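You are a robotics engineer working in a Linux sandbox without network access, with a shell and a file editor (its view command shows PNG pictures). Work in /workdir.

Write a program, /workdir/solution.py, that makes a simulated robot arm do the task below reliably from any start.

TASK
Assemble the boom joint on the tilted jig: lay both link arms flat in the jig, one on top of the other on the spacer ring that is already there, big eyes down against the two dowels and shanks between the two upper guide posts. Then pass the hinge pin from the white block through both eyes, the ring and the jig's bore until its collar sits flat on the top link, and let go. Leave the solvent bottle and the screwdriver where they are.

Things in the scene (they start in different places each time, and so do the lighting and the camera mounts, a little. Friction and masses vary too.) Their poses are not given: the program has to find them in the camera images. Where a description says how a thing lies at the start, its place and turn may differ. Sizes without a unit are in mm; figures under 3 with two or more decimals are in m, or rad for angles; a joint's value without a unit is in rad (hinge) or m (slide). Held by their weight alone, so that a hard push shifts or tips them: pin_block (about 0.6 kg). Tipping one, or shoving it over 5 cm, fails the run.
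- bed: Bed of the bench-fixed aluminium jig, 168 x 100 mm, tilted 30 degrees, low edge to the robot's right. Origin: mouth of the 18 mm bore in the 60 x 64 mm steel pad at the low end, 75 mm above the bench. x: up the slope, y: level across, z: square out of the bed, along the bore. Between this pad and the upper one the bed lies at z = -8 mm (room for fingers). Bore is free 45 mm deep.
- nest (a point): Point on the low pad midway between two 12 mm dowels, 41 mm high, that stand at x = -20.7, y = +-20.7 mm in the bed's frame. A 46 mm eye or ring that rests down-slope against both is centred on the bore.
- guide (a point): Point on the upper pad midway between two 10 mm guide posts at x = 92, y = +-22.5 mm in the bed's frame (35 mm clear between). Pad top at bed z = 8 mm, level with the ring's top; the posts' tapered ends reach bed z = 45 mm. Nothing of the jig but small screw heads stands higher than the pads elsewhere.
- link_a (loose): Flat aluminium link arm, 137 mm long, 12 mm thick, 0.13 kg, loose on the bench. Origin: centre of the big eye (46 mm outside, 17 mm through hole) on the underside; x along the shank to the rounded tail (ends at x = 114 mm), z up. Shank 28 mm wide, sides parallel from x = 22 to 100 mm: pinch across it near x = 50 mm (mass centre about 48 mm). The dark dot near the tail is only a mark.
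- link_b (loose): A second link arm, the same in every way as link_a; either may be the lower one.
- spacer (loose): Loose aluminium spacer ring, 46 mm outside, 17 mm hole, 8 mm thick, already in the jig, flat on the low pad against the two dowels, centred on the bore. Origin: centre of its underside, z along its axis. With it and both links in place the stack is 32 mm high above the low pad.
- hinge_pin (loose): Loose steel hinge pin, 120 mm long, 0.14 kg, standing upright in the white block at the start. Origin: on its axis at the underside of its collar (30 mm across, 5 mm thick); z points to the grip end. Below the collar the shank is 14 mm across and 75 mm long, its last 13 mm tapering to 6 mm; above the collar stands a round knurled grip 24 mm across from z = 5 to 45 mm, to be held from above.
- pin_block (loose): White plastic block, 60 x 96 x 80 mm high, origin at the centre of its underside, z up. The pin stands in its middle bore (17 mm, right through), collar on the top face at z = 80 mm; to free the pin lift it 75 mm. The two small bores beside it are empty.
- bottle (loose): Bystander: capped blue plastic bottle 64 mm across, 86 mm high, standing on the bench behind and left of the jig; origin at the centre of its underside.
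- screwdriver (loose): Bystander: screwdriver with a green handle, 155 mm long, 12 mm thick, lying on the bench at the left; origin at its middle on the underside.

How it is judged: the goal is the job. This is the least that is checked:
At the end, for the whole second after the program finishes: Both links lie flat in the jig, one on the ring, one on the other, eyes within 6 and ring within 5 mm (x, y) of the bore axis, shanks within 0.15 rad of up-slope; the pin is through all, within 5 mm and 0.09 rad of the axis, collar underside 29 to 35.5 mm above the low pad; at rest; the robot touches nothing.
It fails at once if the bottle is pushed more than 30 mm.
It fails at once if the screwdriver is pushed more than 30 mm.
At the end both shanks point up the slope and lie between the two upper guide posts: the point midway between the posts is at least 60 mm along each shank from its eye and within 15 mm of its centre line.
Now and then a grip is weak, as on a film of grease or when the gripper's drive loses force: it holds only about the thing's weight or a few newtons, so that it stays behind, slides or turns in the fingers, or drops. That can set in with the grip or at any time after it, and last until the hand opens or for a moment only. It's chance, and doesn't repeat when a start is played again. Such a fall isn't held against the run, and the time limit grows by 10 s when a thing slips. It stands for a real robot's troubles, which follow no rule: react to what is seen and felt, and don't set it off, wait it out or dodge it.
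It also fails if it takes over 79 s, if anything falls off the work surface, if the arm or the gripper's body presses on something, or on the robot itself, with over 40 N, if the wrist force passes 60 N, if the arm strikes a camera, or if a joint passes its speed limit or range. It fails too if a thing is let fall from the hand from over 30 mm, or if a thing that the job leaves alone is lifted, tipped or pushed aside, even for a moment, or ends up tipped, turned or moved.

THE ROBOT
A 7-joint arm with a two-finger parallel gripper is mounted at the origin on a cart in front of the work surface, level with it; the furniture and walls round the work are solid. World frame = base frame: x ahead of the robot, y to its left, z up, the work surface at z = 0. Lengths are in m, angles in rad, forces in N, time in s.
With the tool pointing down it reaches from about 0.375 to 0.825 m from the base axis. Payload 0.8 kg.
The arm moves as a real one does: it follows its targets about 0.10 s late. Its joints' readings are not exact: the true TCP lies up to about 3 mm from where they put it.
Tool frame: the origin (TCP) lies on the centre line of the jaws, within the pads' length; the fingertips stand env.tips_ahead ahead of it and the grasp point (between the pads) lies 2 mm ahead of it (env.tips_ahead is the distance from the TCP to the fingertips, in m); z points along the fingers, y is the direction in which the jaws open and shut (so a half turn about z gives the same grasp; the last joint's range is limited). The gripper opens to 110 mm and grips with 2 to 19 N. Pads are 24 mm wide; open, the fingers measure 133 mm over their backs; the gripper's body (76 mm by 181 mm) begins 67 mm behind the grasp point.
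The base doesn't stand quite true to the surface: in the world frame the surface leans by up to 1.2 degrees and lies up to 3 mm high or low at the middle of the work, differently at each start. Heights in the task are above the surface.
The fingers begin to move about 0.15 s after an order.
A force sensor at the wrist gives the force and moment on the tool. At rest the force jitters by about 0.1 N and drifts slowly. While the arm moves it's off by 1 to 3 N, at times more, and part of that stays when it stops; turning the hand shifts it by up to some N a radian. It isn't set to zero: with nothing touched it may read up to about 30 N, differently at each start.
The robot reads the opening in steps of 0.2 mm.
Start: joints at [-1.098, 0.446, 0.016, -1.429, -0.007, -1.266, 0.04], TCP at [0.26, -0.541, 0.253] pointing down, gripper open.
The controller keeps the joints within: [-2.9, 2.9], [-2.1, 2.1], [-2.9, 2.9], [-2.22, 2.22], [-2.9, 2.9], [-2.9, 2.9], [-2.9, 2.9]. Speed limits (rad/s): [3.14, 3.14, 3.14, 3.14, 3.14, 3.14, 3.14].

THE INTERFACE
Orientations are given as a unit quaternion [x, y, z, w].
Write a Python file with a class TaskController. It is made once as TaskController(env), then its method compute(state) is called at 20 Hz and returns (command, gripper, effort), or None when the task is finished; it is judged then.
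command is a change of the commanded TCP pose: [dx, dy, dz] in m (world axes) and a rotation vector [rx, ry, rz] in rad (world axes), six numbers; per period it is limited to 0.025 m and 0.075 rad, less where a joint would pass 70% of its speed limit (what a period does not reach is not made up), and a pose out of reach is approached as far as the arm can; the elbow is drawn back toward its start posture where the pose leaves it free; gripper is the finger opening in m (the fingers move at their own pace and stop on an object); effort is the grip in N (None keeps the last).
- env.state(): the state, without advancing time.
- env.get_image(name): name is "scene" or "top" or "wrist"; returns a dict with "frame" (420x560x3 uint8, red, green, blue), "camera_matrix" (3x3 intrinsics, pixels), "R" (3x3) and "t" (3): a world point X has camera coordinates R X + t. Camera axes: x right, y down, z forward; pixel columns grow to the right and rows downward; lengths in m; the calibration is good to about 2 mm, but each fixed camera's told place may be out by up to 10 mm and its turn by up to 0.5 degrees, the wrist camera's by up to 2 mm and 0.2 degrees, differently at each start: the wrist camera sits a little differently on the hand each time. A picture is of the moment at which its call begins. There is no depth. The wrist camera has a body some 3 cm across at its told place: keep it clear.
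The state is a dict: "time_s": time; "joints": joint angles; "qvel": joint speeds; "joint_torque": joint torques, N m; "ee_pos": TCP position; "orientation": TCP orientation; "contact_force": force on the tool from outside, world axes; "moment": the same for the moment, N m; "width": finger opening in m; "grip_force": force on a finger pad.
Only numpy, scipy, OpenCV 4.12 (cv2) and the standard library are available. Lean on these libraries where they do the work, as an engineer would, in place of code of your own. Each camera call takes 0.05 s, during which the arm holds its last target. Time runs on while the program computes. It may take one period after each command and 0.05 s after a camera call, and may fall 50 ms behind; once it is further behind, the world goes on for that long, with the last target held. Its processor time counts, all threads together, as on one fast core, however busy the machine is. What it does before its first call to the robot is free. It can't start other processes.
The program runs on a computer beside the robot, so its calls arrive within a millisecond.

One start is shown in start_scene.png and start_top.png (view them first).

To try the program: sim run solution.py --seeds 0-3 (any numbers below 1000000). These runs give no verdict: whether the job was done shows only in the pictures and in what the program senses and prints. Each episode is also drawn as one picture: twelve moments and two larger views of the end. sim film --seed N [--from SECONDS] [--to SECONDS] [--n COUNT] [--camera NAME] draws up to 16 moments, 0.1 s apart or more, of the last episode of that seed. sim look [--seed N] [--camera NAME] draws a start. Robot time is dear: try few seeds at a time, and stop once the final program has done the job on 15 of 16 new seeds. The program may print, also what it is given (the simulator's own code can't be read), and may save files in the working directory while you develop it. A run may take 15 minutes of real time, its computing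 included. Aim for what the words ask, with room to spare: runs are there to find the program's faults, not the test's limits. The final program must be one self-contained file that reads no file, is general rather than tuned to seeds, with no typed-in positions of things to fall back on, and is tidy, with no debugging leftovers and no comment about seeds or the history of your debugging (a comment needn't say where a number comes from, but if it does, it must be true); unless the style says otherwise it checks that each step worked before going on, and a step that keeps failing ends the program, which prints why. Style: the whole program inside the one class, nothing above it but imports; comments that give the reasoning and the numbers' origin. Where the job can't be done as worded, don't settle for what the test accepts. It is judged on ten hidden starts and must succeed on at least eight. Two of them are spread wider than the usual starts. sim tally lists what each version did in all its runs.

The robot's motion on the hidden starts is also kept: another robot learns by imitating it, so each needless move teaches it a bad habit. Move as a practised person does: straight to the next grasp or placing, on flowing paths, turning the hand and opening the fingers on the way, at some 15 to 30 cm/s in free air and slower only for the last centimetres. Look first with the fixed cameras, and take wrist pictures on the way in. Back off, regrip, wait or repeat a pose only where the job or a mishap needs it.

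View /workdir/start_scene.png

View /workdir/start_top.png

```bash
cd /workdir; ls -la; sim --help; sim run --help; sim look --help; sim film --help; nproc; python3 -V
```

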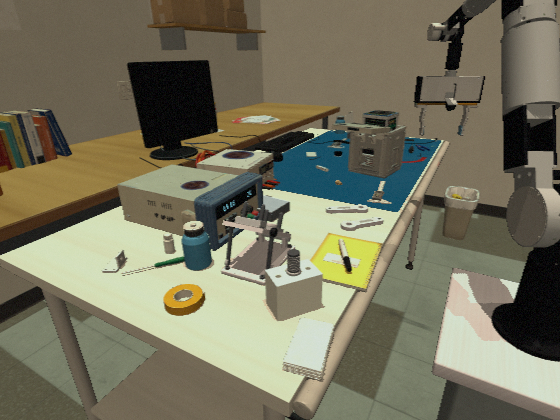

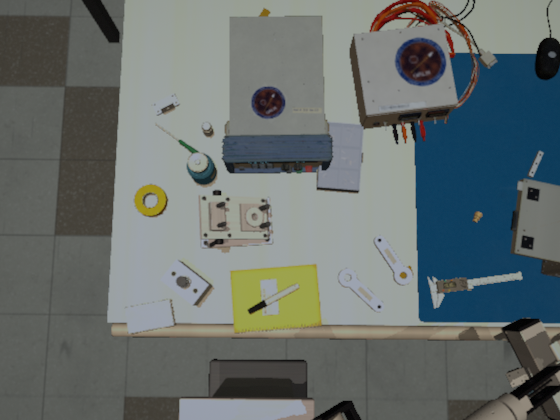

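```text
total 624
drwxr-xr-x  3 agent agent   4096 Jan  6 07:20 .
drwxr-xr-x 23 root  root    4096 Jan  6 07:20 ..
drwxr-xr-x  2 agent agent   4096 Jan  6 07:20 pics
-rw-r--r--  1 agent agent 384150 Jan  1  1970 start_scene.png
-rw-r--r--  1 agent agent 238536 Jan  1  1970 start_top.png
usage: sim [-h] {run,look,film,tally} ...

positional arguments:
  {run,look,film,tally}

options:
  -h, --help            show this help message and exit
usage: sim run [-h] [--seeds SEEDS] [--film] program

positional arguments:
  program

options:
  -h, --help     show this help message and exit
  --seeds SEEDS
  --film
usage: sim look [-h] [--seed SEED] [--camera CAMERA]

options:
  -h, --help       show this help message and exit
  --seed SEED
  --camera CAMERA
usage: sim film [-h] [--seed SEED] [--from START] [--to STOP] [--n N]
                [--camera CAMERA]

options:
  -h, --help       show this help message and exit
  --seed SEED
  --from START
  --to STOP
  --n N
  --camera CAMERA
4
Python 3.13.15
```

```bash
cd /workdir; mkdir -p d; cat > cap.py <<'E'
import numpy as np, cv2, pickle, time, os
class TaskController:
    def __init__(s, env):
        s.env=env
    def compute(s, st):
        out={n:s.env.get_image(n) for n in ("scene","top","wrist")}
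        out['state']=st
        k=len([f for f in os.listdir('d') if f.startswith('cap')])
        pickle.dump(out,open(f'd/cap{k}.pkl','wb'))
        np.set_printoptions(precision=4,suppress=True)
        if k==0: print(st, s.env.tips_ahead, [a for a in dir(s.env) if a[0]!='_'])
        for n in ("scene","top","wrist"):
            o=out[n]; R=np.array(o['R']); print(n,np.array(o['camera_matrix']).ravel(),R.ravel(),-R.T@np.array(o['t']))
        return None
E
time sim run cap.py --seeds 0-11; ls pics d
```

```text
seed 0: ran (1.45 s)
  peaks (forces smoothed over 0.04 s; joint_speed as a share of its limit): {'wrist_N': 0.07, 'joint_speed': 0.0}
  printed:
    scene [348.1267   0.     281.793    0.     348.1267 207.4951   0.       0.
       1.    ] [-0.8942 -0.4467 -0.0272 -0.1598  0.3754 -0.913   0.4181 -0.8121 -0.4071] [0.1738 0.6414 0.4613]
    top [583.6149   0.     283.9636   0.     583.6149 217.0904   0.       0.
       1.    ] [-0.0002 -1.     -0.0092 -0.987   0.0017 -0.1606  0.1606  0.009  -0.987 ] [ 0.3713 -0.0609  1.4021]
    wrist [447.692    0.     279.085    0.     447.692  202.1217   0.       0.
       1.    ] [-0.901  -0.4338 -0.0001 -0.4148  0.8615  0.2928 -0.1269  0.2639 -0.9562] [ 0.3138 -0.6022  0.3892]
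seed 1: ran (1.45 s)
  peaks (forces smoothed over 0.04 s; joint_speed as a share of its limit): {'wrist_N': 0.07, 'joint_speed': 0.0}
  printed:
    scene [348.1267   0.     281.793    0.     348.1267 207.4951   0.       0.
       1.    ] [-0.8723 -0.4889  0.0095 -0.2084  0.3539 -0.9118  0.4424 -0.7973 -0.4106] [0.199  0.6665 0.4547]
    top [583.6149   0.     283.9636   0.     583.6149 217.0904   0.       0.
       1.    ] [-0.019  -0.9998  0.0029 -0.9925  0.0185 -0.1207  0.1206 -0.0051 -0.9927] [ 0.3887 -0.0529  1.3946]
    wrist [447.692    0.     279.085    0.     447.692  202.1217   0.       0.
       1.    ] [-0.901  -0.4338 -0.0001 -0.4148  0.8615  0.2928 -0.1269  0.2639 -0.9562] [ 0.3138 -0.6022  0.3892]
seed 2: ran (1.45 s)
  peaks (forces smoothed over 0.04 s; joint_speed as a share of its limit): {'wrist_N': 0.01, 'joint_speed': 0.0}
  printed:
    scene [348.1267   0.     281.793    0.     348.1267 207.4951   0.       0.
       1.    ] [-0.8792 -0.4765 -0.0082 -0.1931  0.372  -0.9079  0.4357 -0.7966 -0.419 ] [0.166  0.643  0.4631]
    top [583.6149   0.     283.9636   0.     583.6149 217.0904   0.       0.
       1.    ] [-0.0297 -0.9993 -0.0224 -0.9863  0.0329 -0.1616  0.1622  0.0173 -0.9866] [ 0.3504 -0.0836  1.4234]
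    wrist [447.692    0.     279.085    0.     447.692  202.1217   0.       0.
       1.    ] [-0.901  -0.4338 -0.0001 -0.4148  0.8615  0.2928 -0.1269  0.2639 -0.9562] [ 0.3138 -0.6022  0.3892]
seed 3: ran (1.45 s)
  peaks (forces smoothed over 0.04 s; joint_speed as a share of its limit): {'wrist_N': 0.01, 'joint_speed': 0.0}
  printed:
    {'time_s': 0.0, 'joints': array([-1.0978,  0.4468,  0.0157, -1.4301, -0.0068, -1.2662,  0.0404]), 'qvel': array([ 0.0001,  0.0007, -0.0004, -0.0003,  0.0001, -0.0013,  0.0002]), 'joint_torque': array([ -0.3289, -17.0782,  -0.7379,   6.8863,  -0.3586,  -0.0122,
             0.0176]), 'ee_pos': array([ 0.2603, -0.5402,  0.2518]), 'orientation': array([ 0.8467, -0.532 , -0.0006, -0.0005]), 'contact_force': array([ 3.2704, -0.043 ,  0.2472]), 'moment': array([-0.0048, -0.0456,  0.0212]), 'grip_force': 0.0, 'width': 0.109926} 0.014 ['IKError', 'get_image', 'state', 'tips_ahead']
    scene [348.1267   0.     281.793    0.     348.1267 207.4951   0.       0.
       1.    ] [-0.8734 -0.487   0.0008 -0.1921  0.343  -0.9195  0.4475 -0.8033 -0.3931] [0.1695 0.6593 0.4537]
    top [583.6149   0.     283.9636   0.     583.6149 217.0904   0.       0.
       1.    ] [-0.0121 -0.9999 -0.0082 -0.9864  0.0133 -0.1637  0.1637  0.0061 -0.9865] [ 0.3421 -0.0722  1.4123]
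    wrist [447.692    0.     279.085    0.     447.692  202.1217   0.       0.
       1.    ] [-0.901  -0.4338 -0.0001 -0.4149  0.8615  0.2928 -0.1269  0.2639 -0.9562] [ 0.3138 -0.6022  0.3892]
seed 4: ran (1.45 s)
  peaks (forces smoothed over 0.04 s; joint_speed as a share of its limit): {'wrist_N': 0.01, 'joint_speed': 0.0}
  printed:
    scene [348.1267   0.     281.793    0.     348.1267 207.4951   0.       0.
       1.    ] [-0.879  -0.4763  0.0216 -0.2166  0.3586 -0.908   0.4248 -0.8028 -0.4183] [0.1902 0.6732 0.4795]
    top [583.6149   0.     283.9636   0.     583.6149 217.0904   0.       0.
       1.    ] [-0.0352 -0.9994  0.0072 -0.9879  0.0337 -0.1516  0.1512 -0.0124 -0.9884] [ 0.385  -0.0519  1.3916]
    wrist [447.692    0.     279.085    0.     447.692  202.1217   0.       0.
       1.    ] [-0.901  -0.4338 -0.0001 -0.4148  0.8615  0.2928 -0.1269  0.2639 -0.9562] [ 0.3138 -0.6022  0.3892]
seed 5: ran (1.45 s)
  peaks (forces smoothed over 0.04 s; joint_speed as a share of its limit): {'wrist_N': 0.01, 'joint_speed': 0.0}
  printed:
    scene [348.1267   0.     281.793    0.     348.1267 207.4951   0.       0.
       1.    ] [-0.8704 -0.4921 -0.0174 -0.1732  0.3391 -0.9247  0.4609 -0.8018 -0.3804] [0.1826 0.6688 0.4621]
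    top [583.6149   0.     283.9636   0.     583.6149 217.0904   0.       0.
       1.    ] [-0.0224 -0.9996 -0.0162 -0.9854  0.0248 -0.1685  0.1688  0.0122 -0.9856] [ 0.3449 -0.0817  1.4167]
    wrist [447.692    0.     279.085    0.     447.692  202.1217   0.       0.
       1.    ] [-0.901  -0.4338 -0.0001 -0.4148  0.8615  0.2928 -0.1269  0.2639 -0.9562] [ 0.3138 -0.6022  0.3892]
seed 6: ran (1.45 s)
  peaks (forces smoothed over 0.04 s; joint_speed as a share of its limit): {'wrist_N': 0.1, 'joint_speed': 0.0}
  printed:
    scene [348.1267   0.     281.793    0.     348.1267 207.4951   0.       0.
       1.    ] [-0.8852 -0.4651 -0.0117 -0.1792  0.3641 -0.914   0.4293 -0.8069 -0.4056] [0.1991 0.676  0.4857]
    top [583.6149   0.     283.9636   0.     583.6149 217.0904   0.       0.
       1.    ] [ 0.0252 -0.9997 -0.0029 -0.9897 -0.0246 -0.1409  0.1408  0.0064 -0.99  ] [ 0.3706 -0.08    1.4267]
    wrist [447.692    0.     279.085    0.     447.692  202.1217   0.       0.
       1.    ] [-0.901  -0.4338 -0.0001 -0.4148  0.8615  0.2928 -0.1269  0.2638 -0.9562] [ 0.3138 -0.6022  0.3892]
seed 7: ran (1.45 s)
  peaks (forces smoothed over 0.04 s; joint_speed as a share of its limit): {'wrist_N': 0.02, 'joint_speed': 0.0}
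  printed:
    scene [348.1267   0.     281.793    0.     348.1267 207.4951   0.       0.
       1.    ] [-0.8723 -0.4882 -0.0265 -0.1611  0.3382 -0.9272  0.4616 -0.8045 -0.3736] [0.1544 0.6491 0.4542]
    top [583.6149   0.     283.9636   0.     583.6149 217.0904   0.       0.
       1.    ] [-0.014  -0.9999  0.0088 -0.9875  0.0125 -0.1573  0.1572 -0.0109 -0.9875] [ 0.3529 -0.0702  1.3888]
    wrist [447.692    0.     279.085    0.     447.692  202.1217   0.       0.
       1.    ] [-0.901  -0.4338 -0.0001 -0.4148  0.8615  0.2928 -0.1269  0.2639 -0.9562] [ 0.3138 -0.6022  0.3892]
seed 8: ran (1.45 s)
  peaks (forces smoothed over 0.04 s; joint_speed as a share of its limit): {'wrist_N': 0.01, 'joint_speed': 0.0}
  printed:
    scene [348.1267   0.     281.793    0.     348.1267 207.4951   0.       0.
       1.    ] [-0.8598 -0.5102  0.0193 -0.2105  0.3199 -0.9238  0.4652 -0.7983 -0.3825] [0.1643 0.6691 0.4694]
    top [583.6149   0.     283.9636   0.     583.6149 217.0904   0.       0.
       1.    ] [-0.0299 -0.9995  0.0122 -0.9856  0.0275 -0.1668  0.1663 -0.017  -0.9859] [ 0.353  -0.0504  1.4146]
    wrist [447.692    0.     279.085    0.     447.692  202.1217   0.       0.
       1.    ] [-0.901  -0.4338 -0.0001 -0.4148  0.8615  0.2928 -0.1269  0.2639 -0.9562] [ 0.3138 -0.6022  0.3892]
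seed 9: ran (1.45 s)
  peaks (forces smoothed over 0.04 s; joint_speed as a share of its limit): {'wrist_N': 0.06, 'joint_speed': 0.0}
  printed:
    scene [348.1267   0.     281.793    0.     348.1267 207.4951   0.       0.
       1.    ] [-0.8961 -0.4438  0.0072 -0.1674  0.3229 -0.9315  0.4111 -0.8359 -0.3636] [0.1737 0.684  0.4486]
    top [583.6149   0.     283.9636   0.     583.6149 217.0904   0.       0.
       1.    ] [ 0.0084 -1.     -0.0043 -0.9871 -0.0076 -0.16    0.16    0.0056 -0.9871] [ 0.3635 -0.0498  1.4195]
    wrist [447.692    0.     279.085    0.     447.692  202.1217   0.       0.
       1.    ] [-0.901  -0.4338 -0.0001 -0.4148  0.8615  0.2928 -0.1269  0.2639 -0.9562] [ 0.3138 -0.6022  0.3892]
seed 10: ran (1.45 s)
  peaks (forces smoothed over 0.04 s; joint_speed as a share of its limit): {'wrist_N': 0.02, 'joint_speed': 0.0}
  printed:
    scene [348.1267   0.     281.793    0.     348.1267 207.4951   0.       0.
       1.    ] [-0.8637 -0.503   0.031  -0.2263  0.3321 -0.9157  0.4503 -0.7979 -0.4006] [0.1666 0.6678 0.461 ]
    top [583.6149   0.     283.9636   0.     583.6149 217.0904   0.       0.
       1.    ] [-0.0301 -0.9995 -0.     -0.9896  0.0298 -0.1409  0.1409 -0.0042 -0.99  ] [ 0.3766 -0.0743  1.427 ]
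    wrist [447.692    0.     279.085    0.     447.692  202.1217   0.       0.
       1.    ] [-0.901  -0.4338 -0.0001 -0.4148  0.8615  0.2928 -0.1269  0.2639 -0.9562] [ 0.3138 -0.6022  0.3892]
seed 11: ran (1.45 s)
  peaks (forces smoothed over 0.04 s; joint_speed as a share of its limit): {'wrist_N': 0.11, 'joint_speed': 0.0}
  printed:
    scene [348.1267   0.     281.793    0.     348.1267 207.4951   0.       0.
       1.    ] [-0.8673 -0.4974  0.0208 -0.2151  0.3367 -0.9167  0.449  -0.7995 -0.399 ] [0.1566 0.6743 0.4577]
    top [583.6149   0.     283.9636   0.     583.6149 217.0904   0.       0.
       1.    ] [ 0.0108 -0.9999  0.0077 -0.9827 -0.012  -0.1849  0.185  -0.0055 -0.9827] [ 0.3323 -0.0498  1.3866]
    wrist [447.692    0.     279.085    0.     447.692  202.1217   0.       0.
       1.    ] [-0.901  -0.4338 -0.0001 -0.4148  0.8615  0.2928 -0.1269  0.2638 -0.9562] [ 0.3138 -0.6022  0.3892]
12 run
d:
cap0.pkl
cap1.pkl
cap10.pkl
cap11.pkl
cap2.pkl
cap3.pkl
cap4.pkl
cap5.pkl
cap6.pkl
cap7.pkl
cap8.pkl
cap9.pkl

pics:

real	0m39.359s
user	0m0.064s
sys	0m0.008s
```

```bash
cd /workdir; cat > m.py <<'E'
import pickle,numpy as np,cv2,os
xs=[.1738,.199,.166,.1695,.1902,.1826,.1991,.1544,.1643,.1737,.1666,.1566]
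for k in range(12):
    o=pickle.load(open(f'd/cap{k}.pkl','rb')); c=-np.array(o['scene']['R']).T@o['scene']['t']
    s=int(np.argmin(np.abs(np.array(xs)-c[0]))); 
    if abs(c[0]-.1737)<3e-4: s=9 if c[1]>.66 else 0
    pickle.dump(o,open(f'd/s{s}.pkl','wb'))
D=[pickle.load(open(f'd/s{k}.pkl','rb')) for k in range(12)]
T=[cv2.resize(d['top']['frame'][130:370,100:480],None,fx=1.6,fy=1.6,interpolation=cv2.INTER_CUBIC) for d in D]
cv2.imwrite('d/top.png',np.vstack([np.hstack(T[i:i+3]) for i in range(0,12,3)])[:,:,::-1])
T=[cv2.resize(d['scene']['frame'][140:380,120:440],None,fx=1.8,fy=1.8,interpolation=cv2.INTER_CUBIC) for d in D]
cv2.imwrite('d/scene.png',np.vstack([np.hstack(T[i:i+3]) for i in range(0,12,3)])[:,:,::-1])
cv2.imwrite('d/w.png',D[0]['wrist']['frame'][:,:,::-1])
E
python3 m.py
```

View /workdir/d/top.png

View /workdir/d/scene.png

View /workdir/d/w.png

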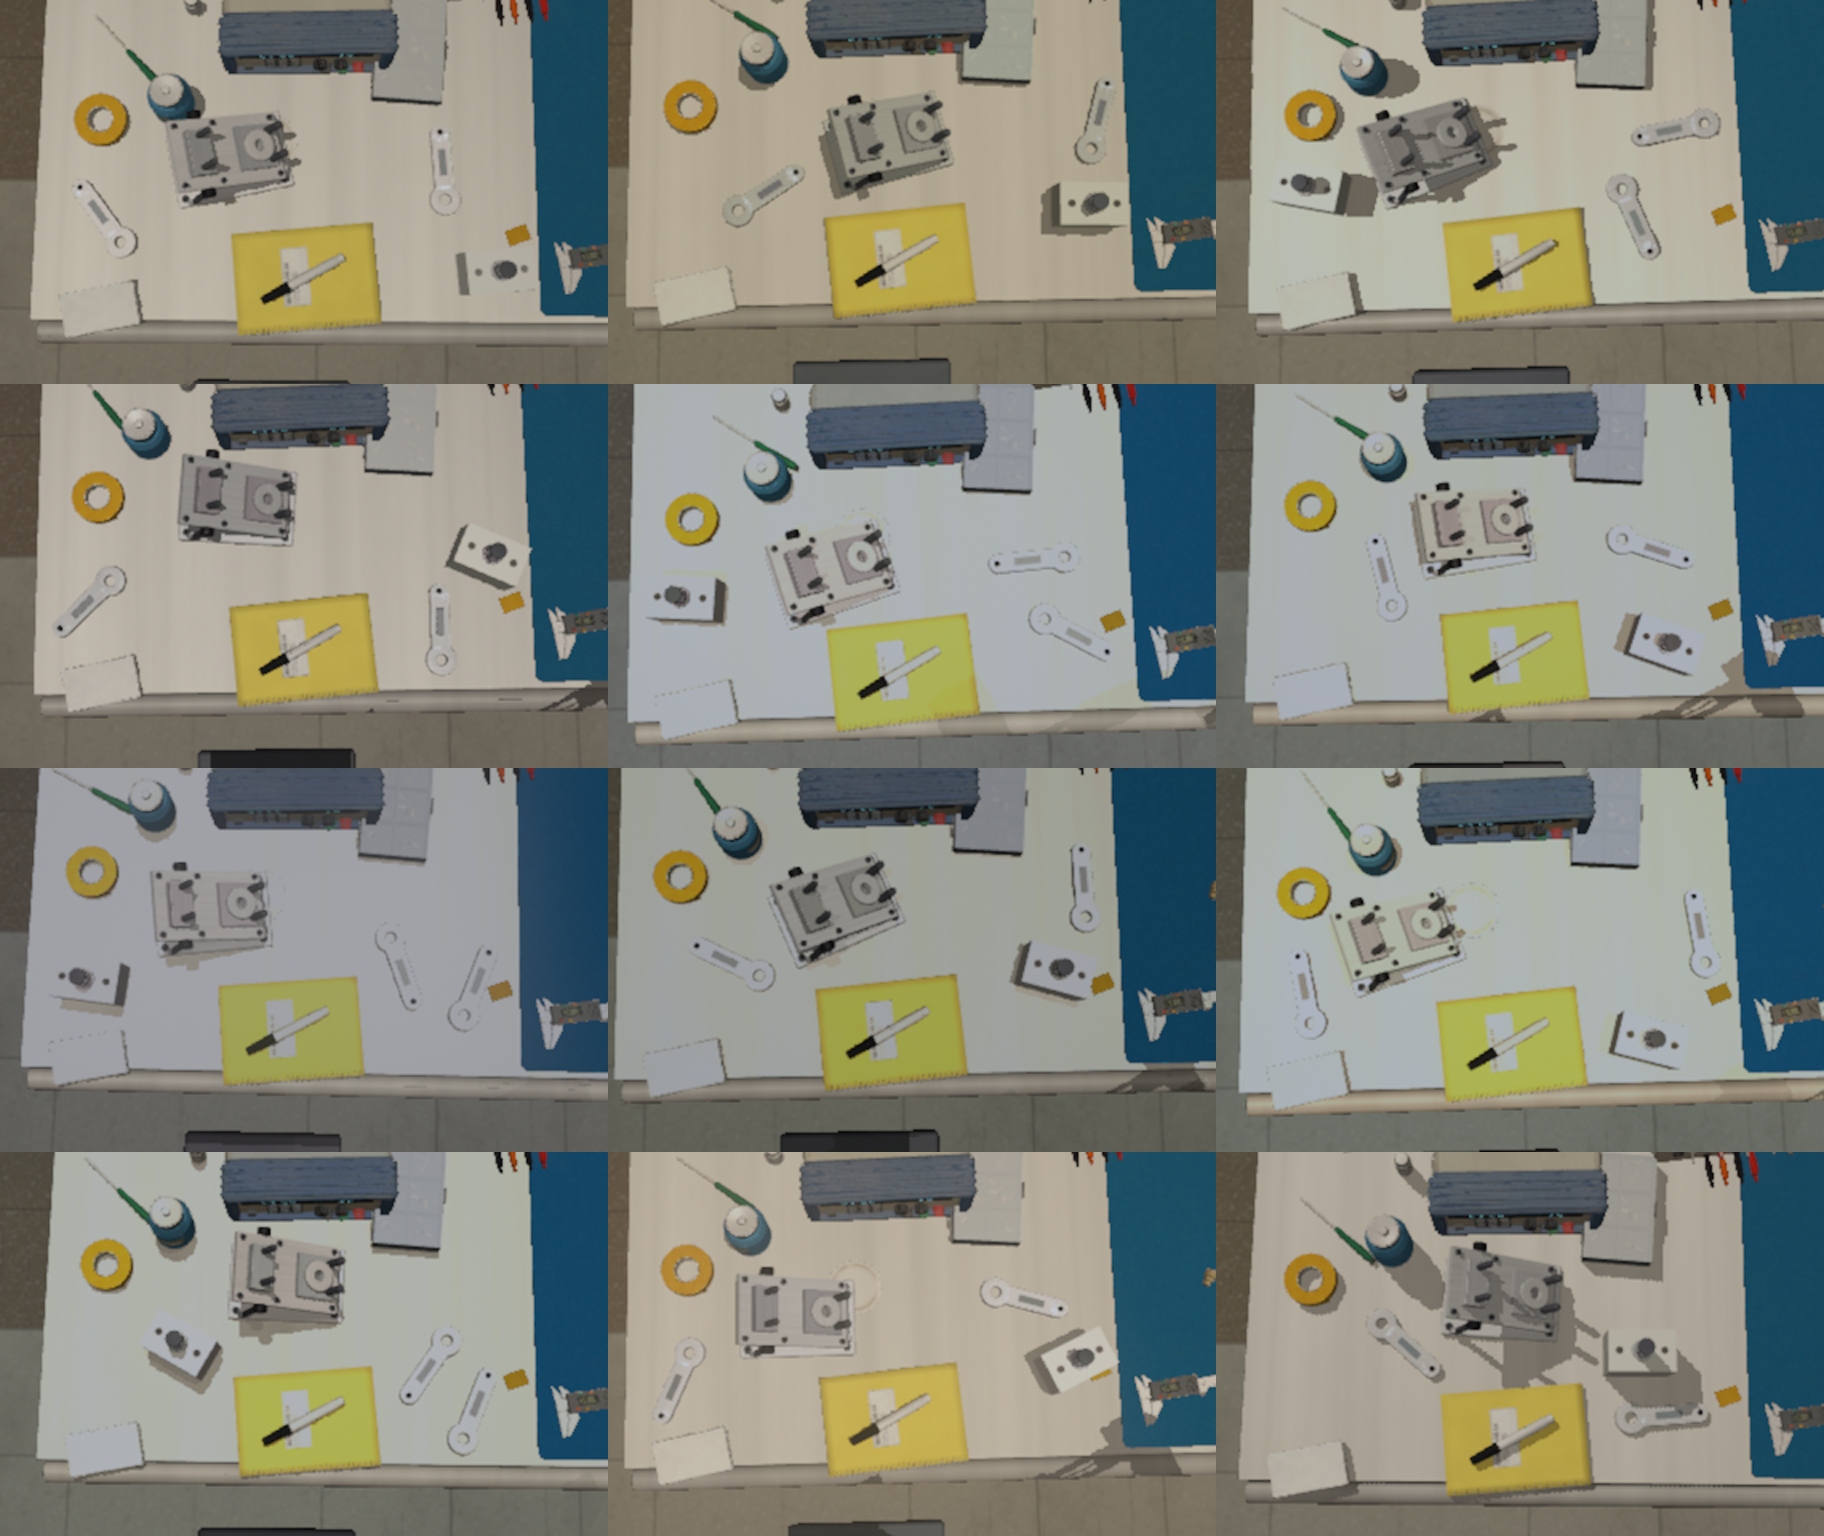

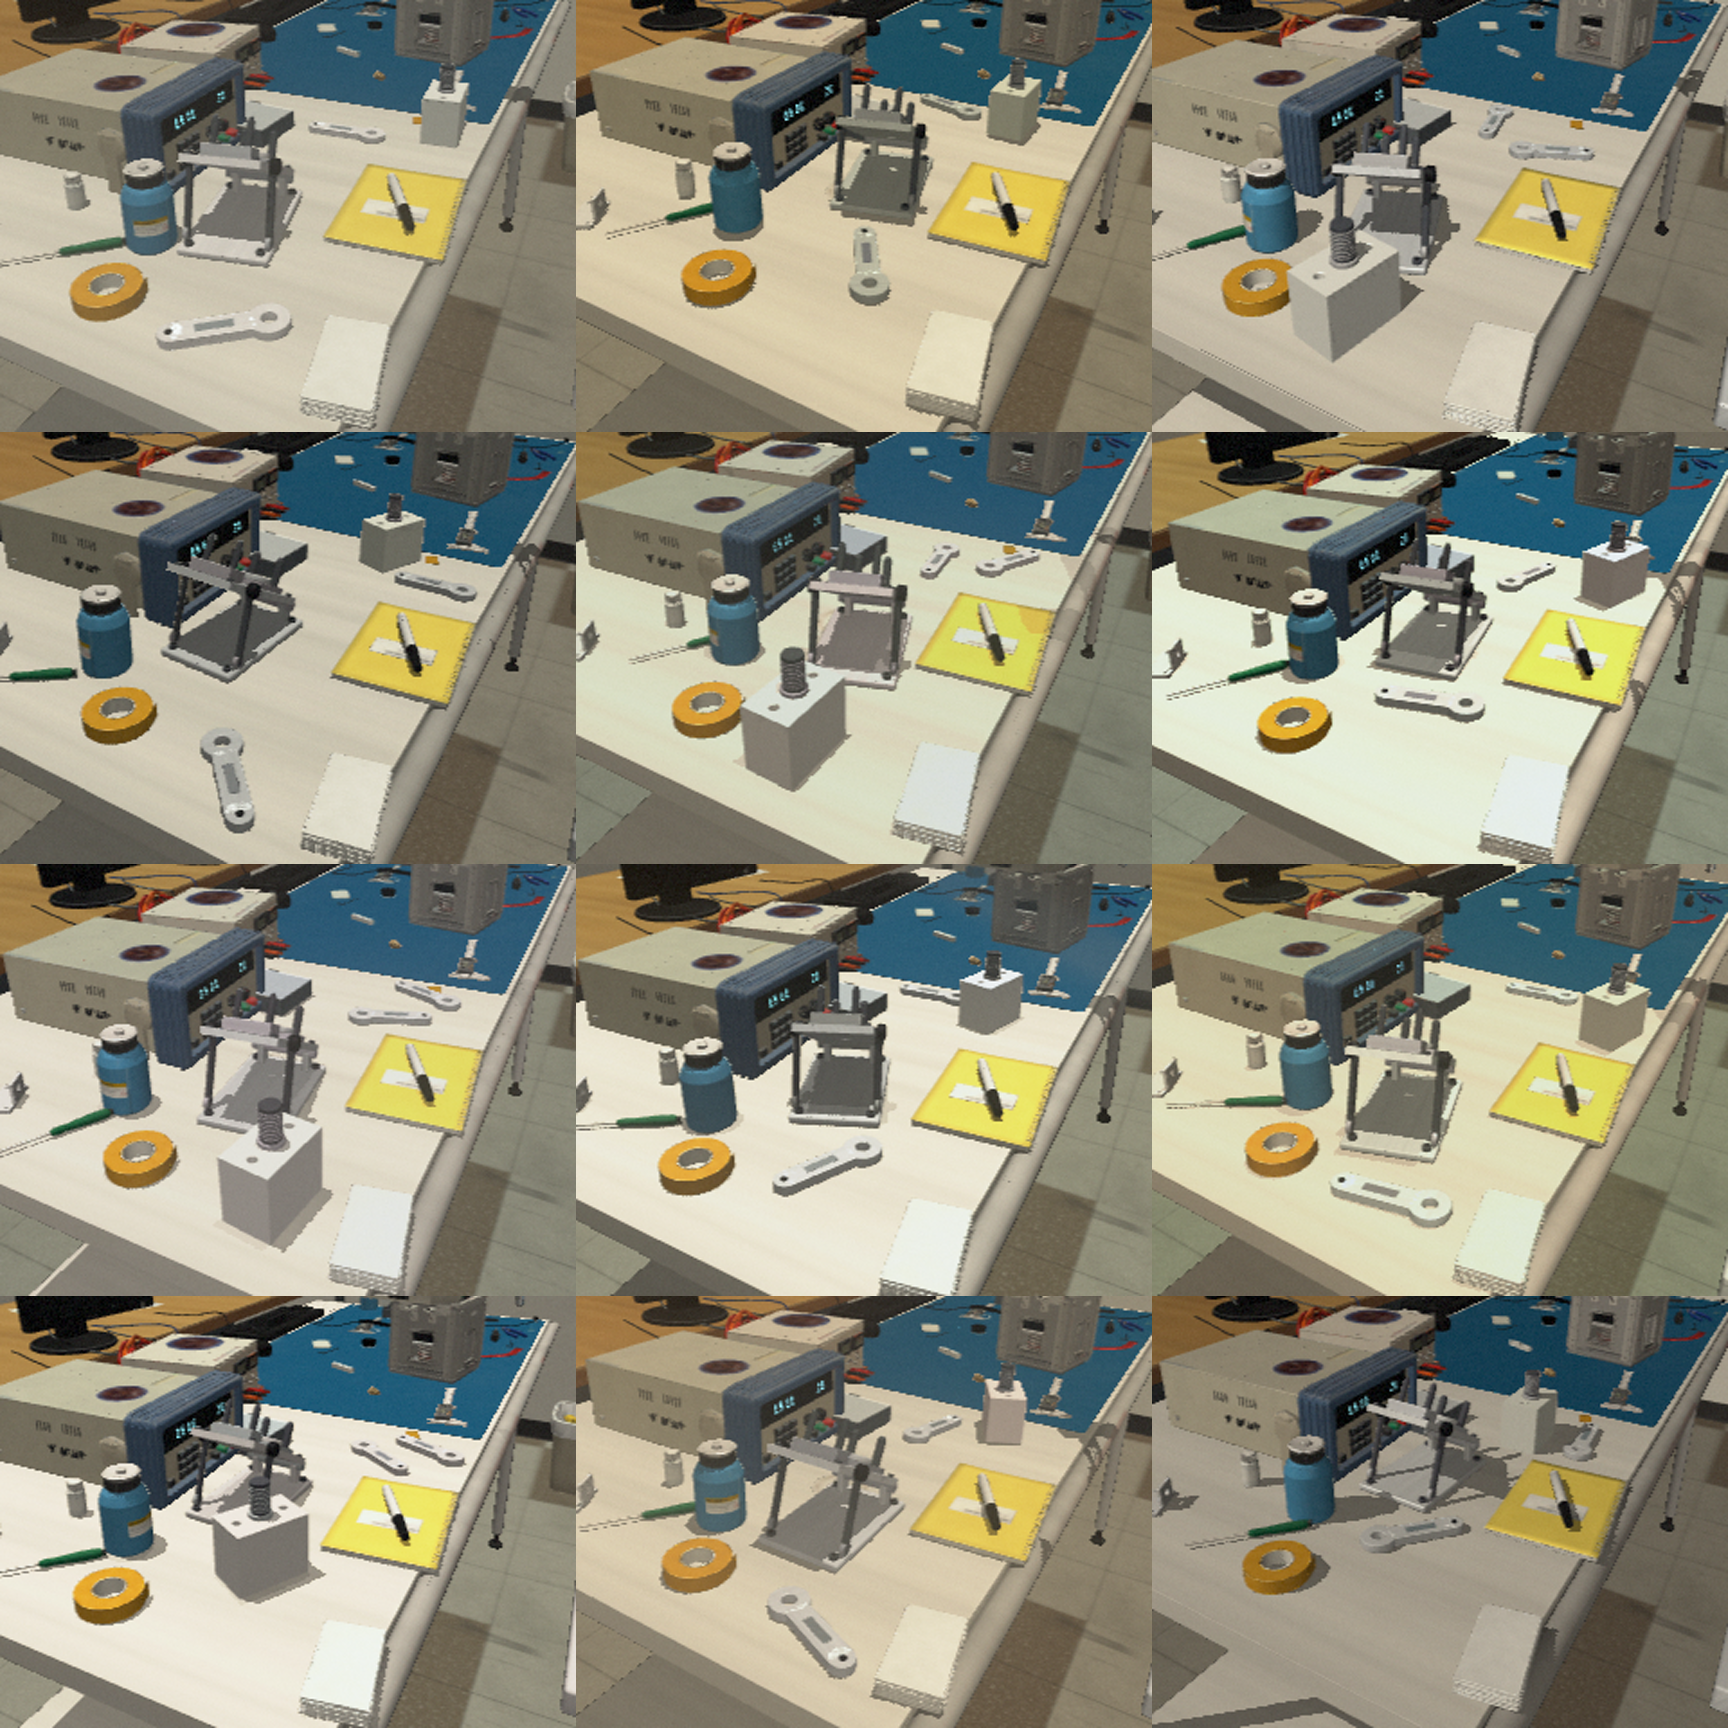

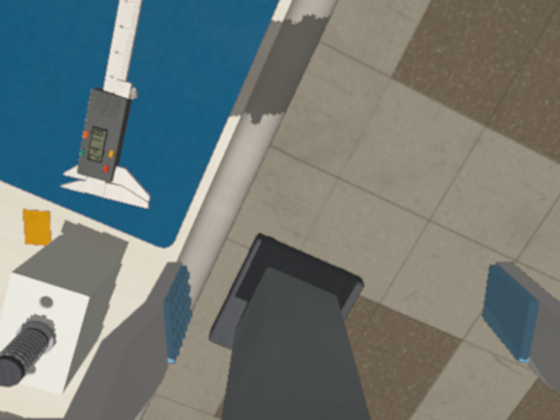

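```bash
cd /workdir; cat > m2.py <<'E'
import pickle,numpy as np,cv2
def bp(o,u,v,z):
    R=np.array(o['R']);c=-R.T@o['t'];d=R.T@np.linalg.inv(o['camera_matrix'])@[u,v,1];return (c+d*(z-c[2])/d[2]).round(4)
for s,pts in {0:[(445,200,.012),(440,131,.012),(258,144,.082),(506,270,.125),(121,241,.012),(80,187,.012)],5:[(1621-1216,539-384,.012),(1686-1216,560-384,.012),(1505-1216,519-384,.082),(1670-1216,641-384,.125)]}.items():
    o=pickle.load(open(f'd/s{s}.pkl','rb'))['top']
    for u,v,z in pts: print(s,bp(o,u/1.6+100,v/1.6+130,z))
D=[pickle.load(open(f'd/s{k}.pkl','rb')) for k in (0,11,4)]
T=[cv2.resize(d['top']['frame'][170:330,110:450],None,fx=4,fy=4,interpolation=cv2.INTER_CUBIC) for d in D]
cv2.imwrite('d/top.png',np.vstack(T)[:,:,::-1])
E
python3 m2.py
```

View /workdir/d/top.png

```text
0 [ 0.5056 -0.2726  0.012 ]
0 [ 0.6099 -0.2678  0.012 ]
0 [0.5795 0.0033 0.082 ]
0 [ 0.3997 -0.3353  0.125 ]
0 [0.4451 0.2093 0.012 ]
0 [0.5257 0.2732 0.012 ]
5 [ 0.5571 -0.2318  0.012 ]
5 [ 0.5226 -0.3285  0.012 ]
5 [ 0.5801 -0.0575  0.082 ]
5 [ 0.3971 -0.2807  0.125 ]
```

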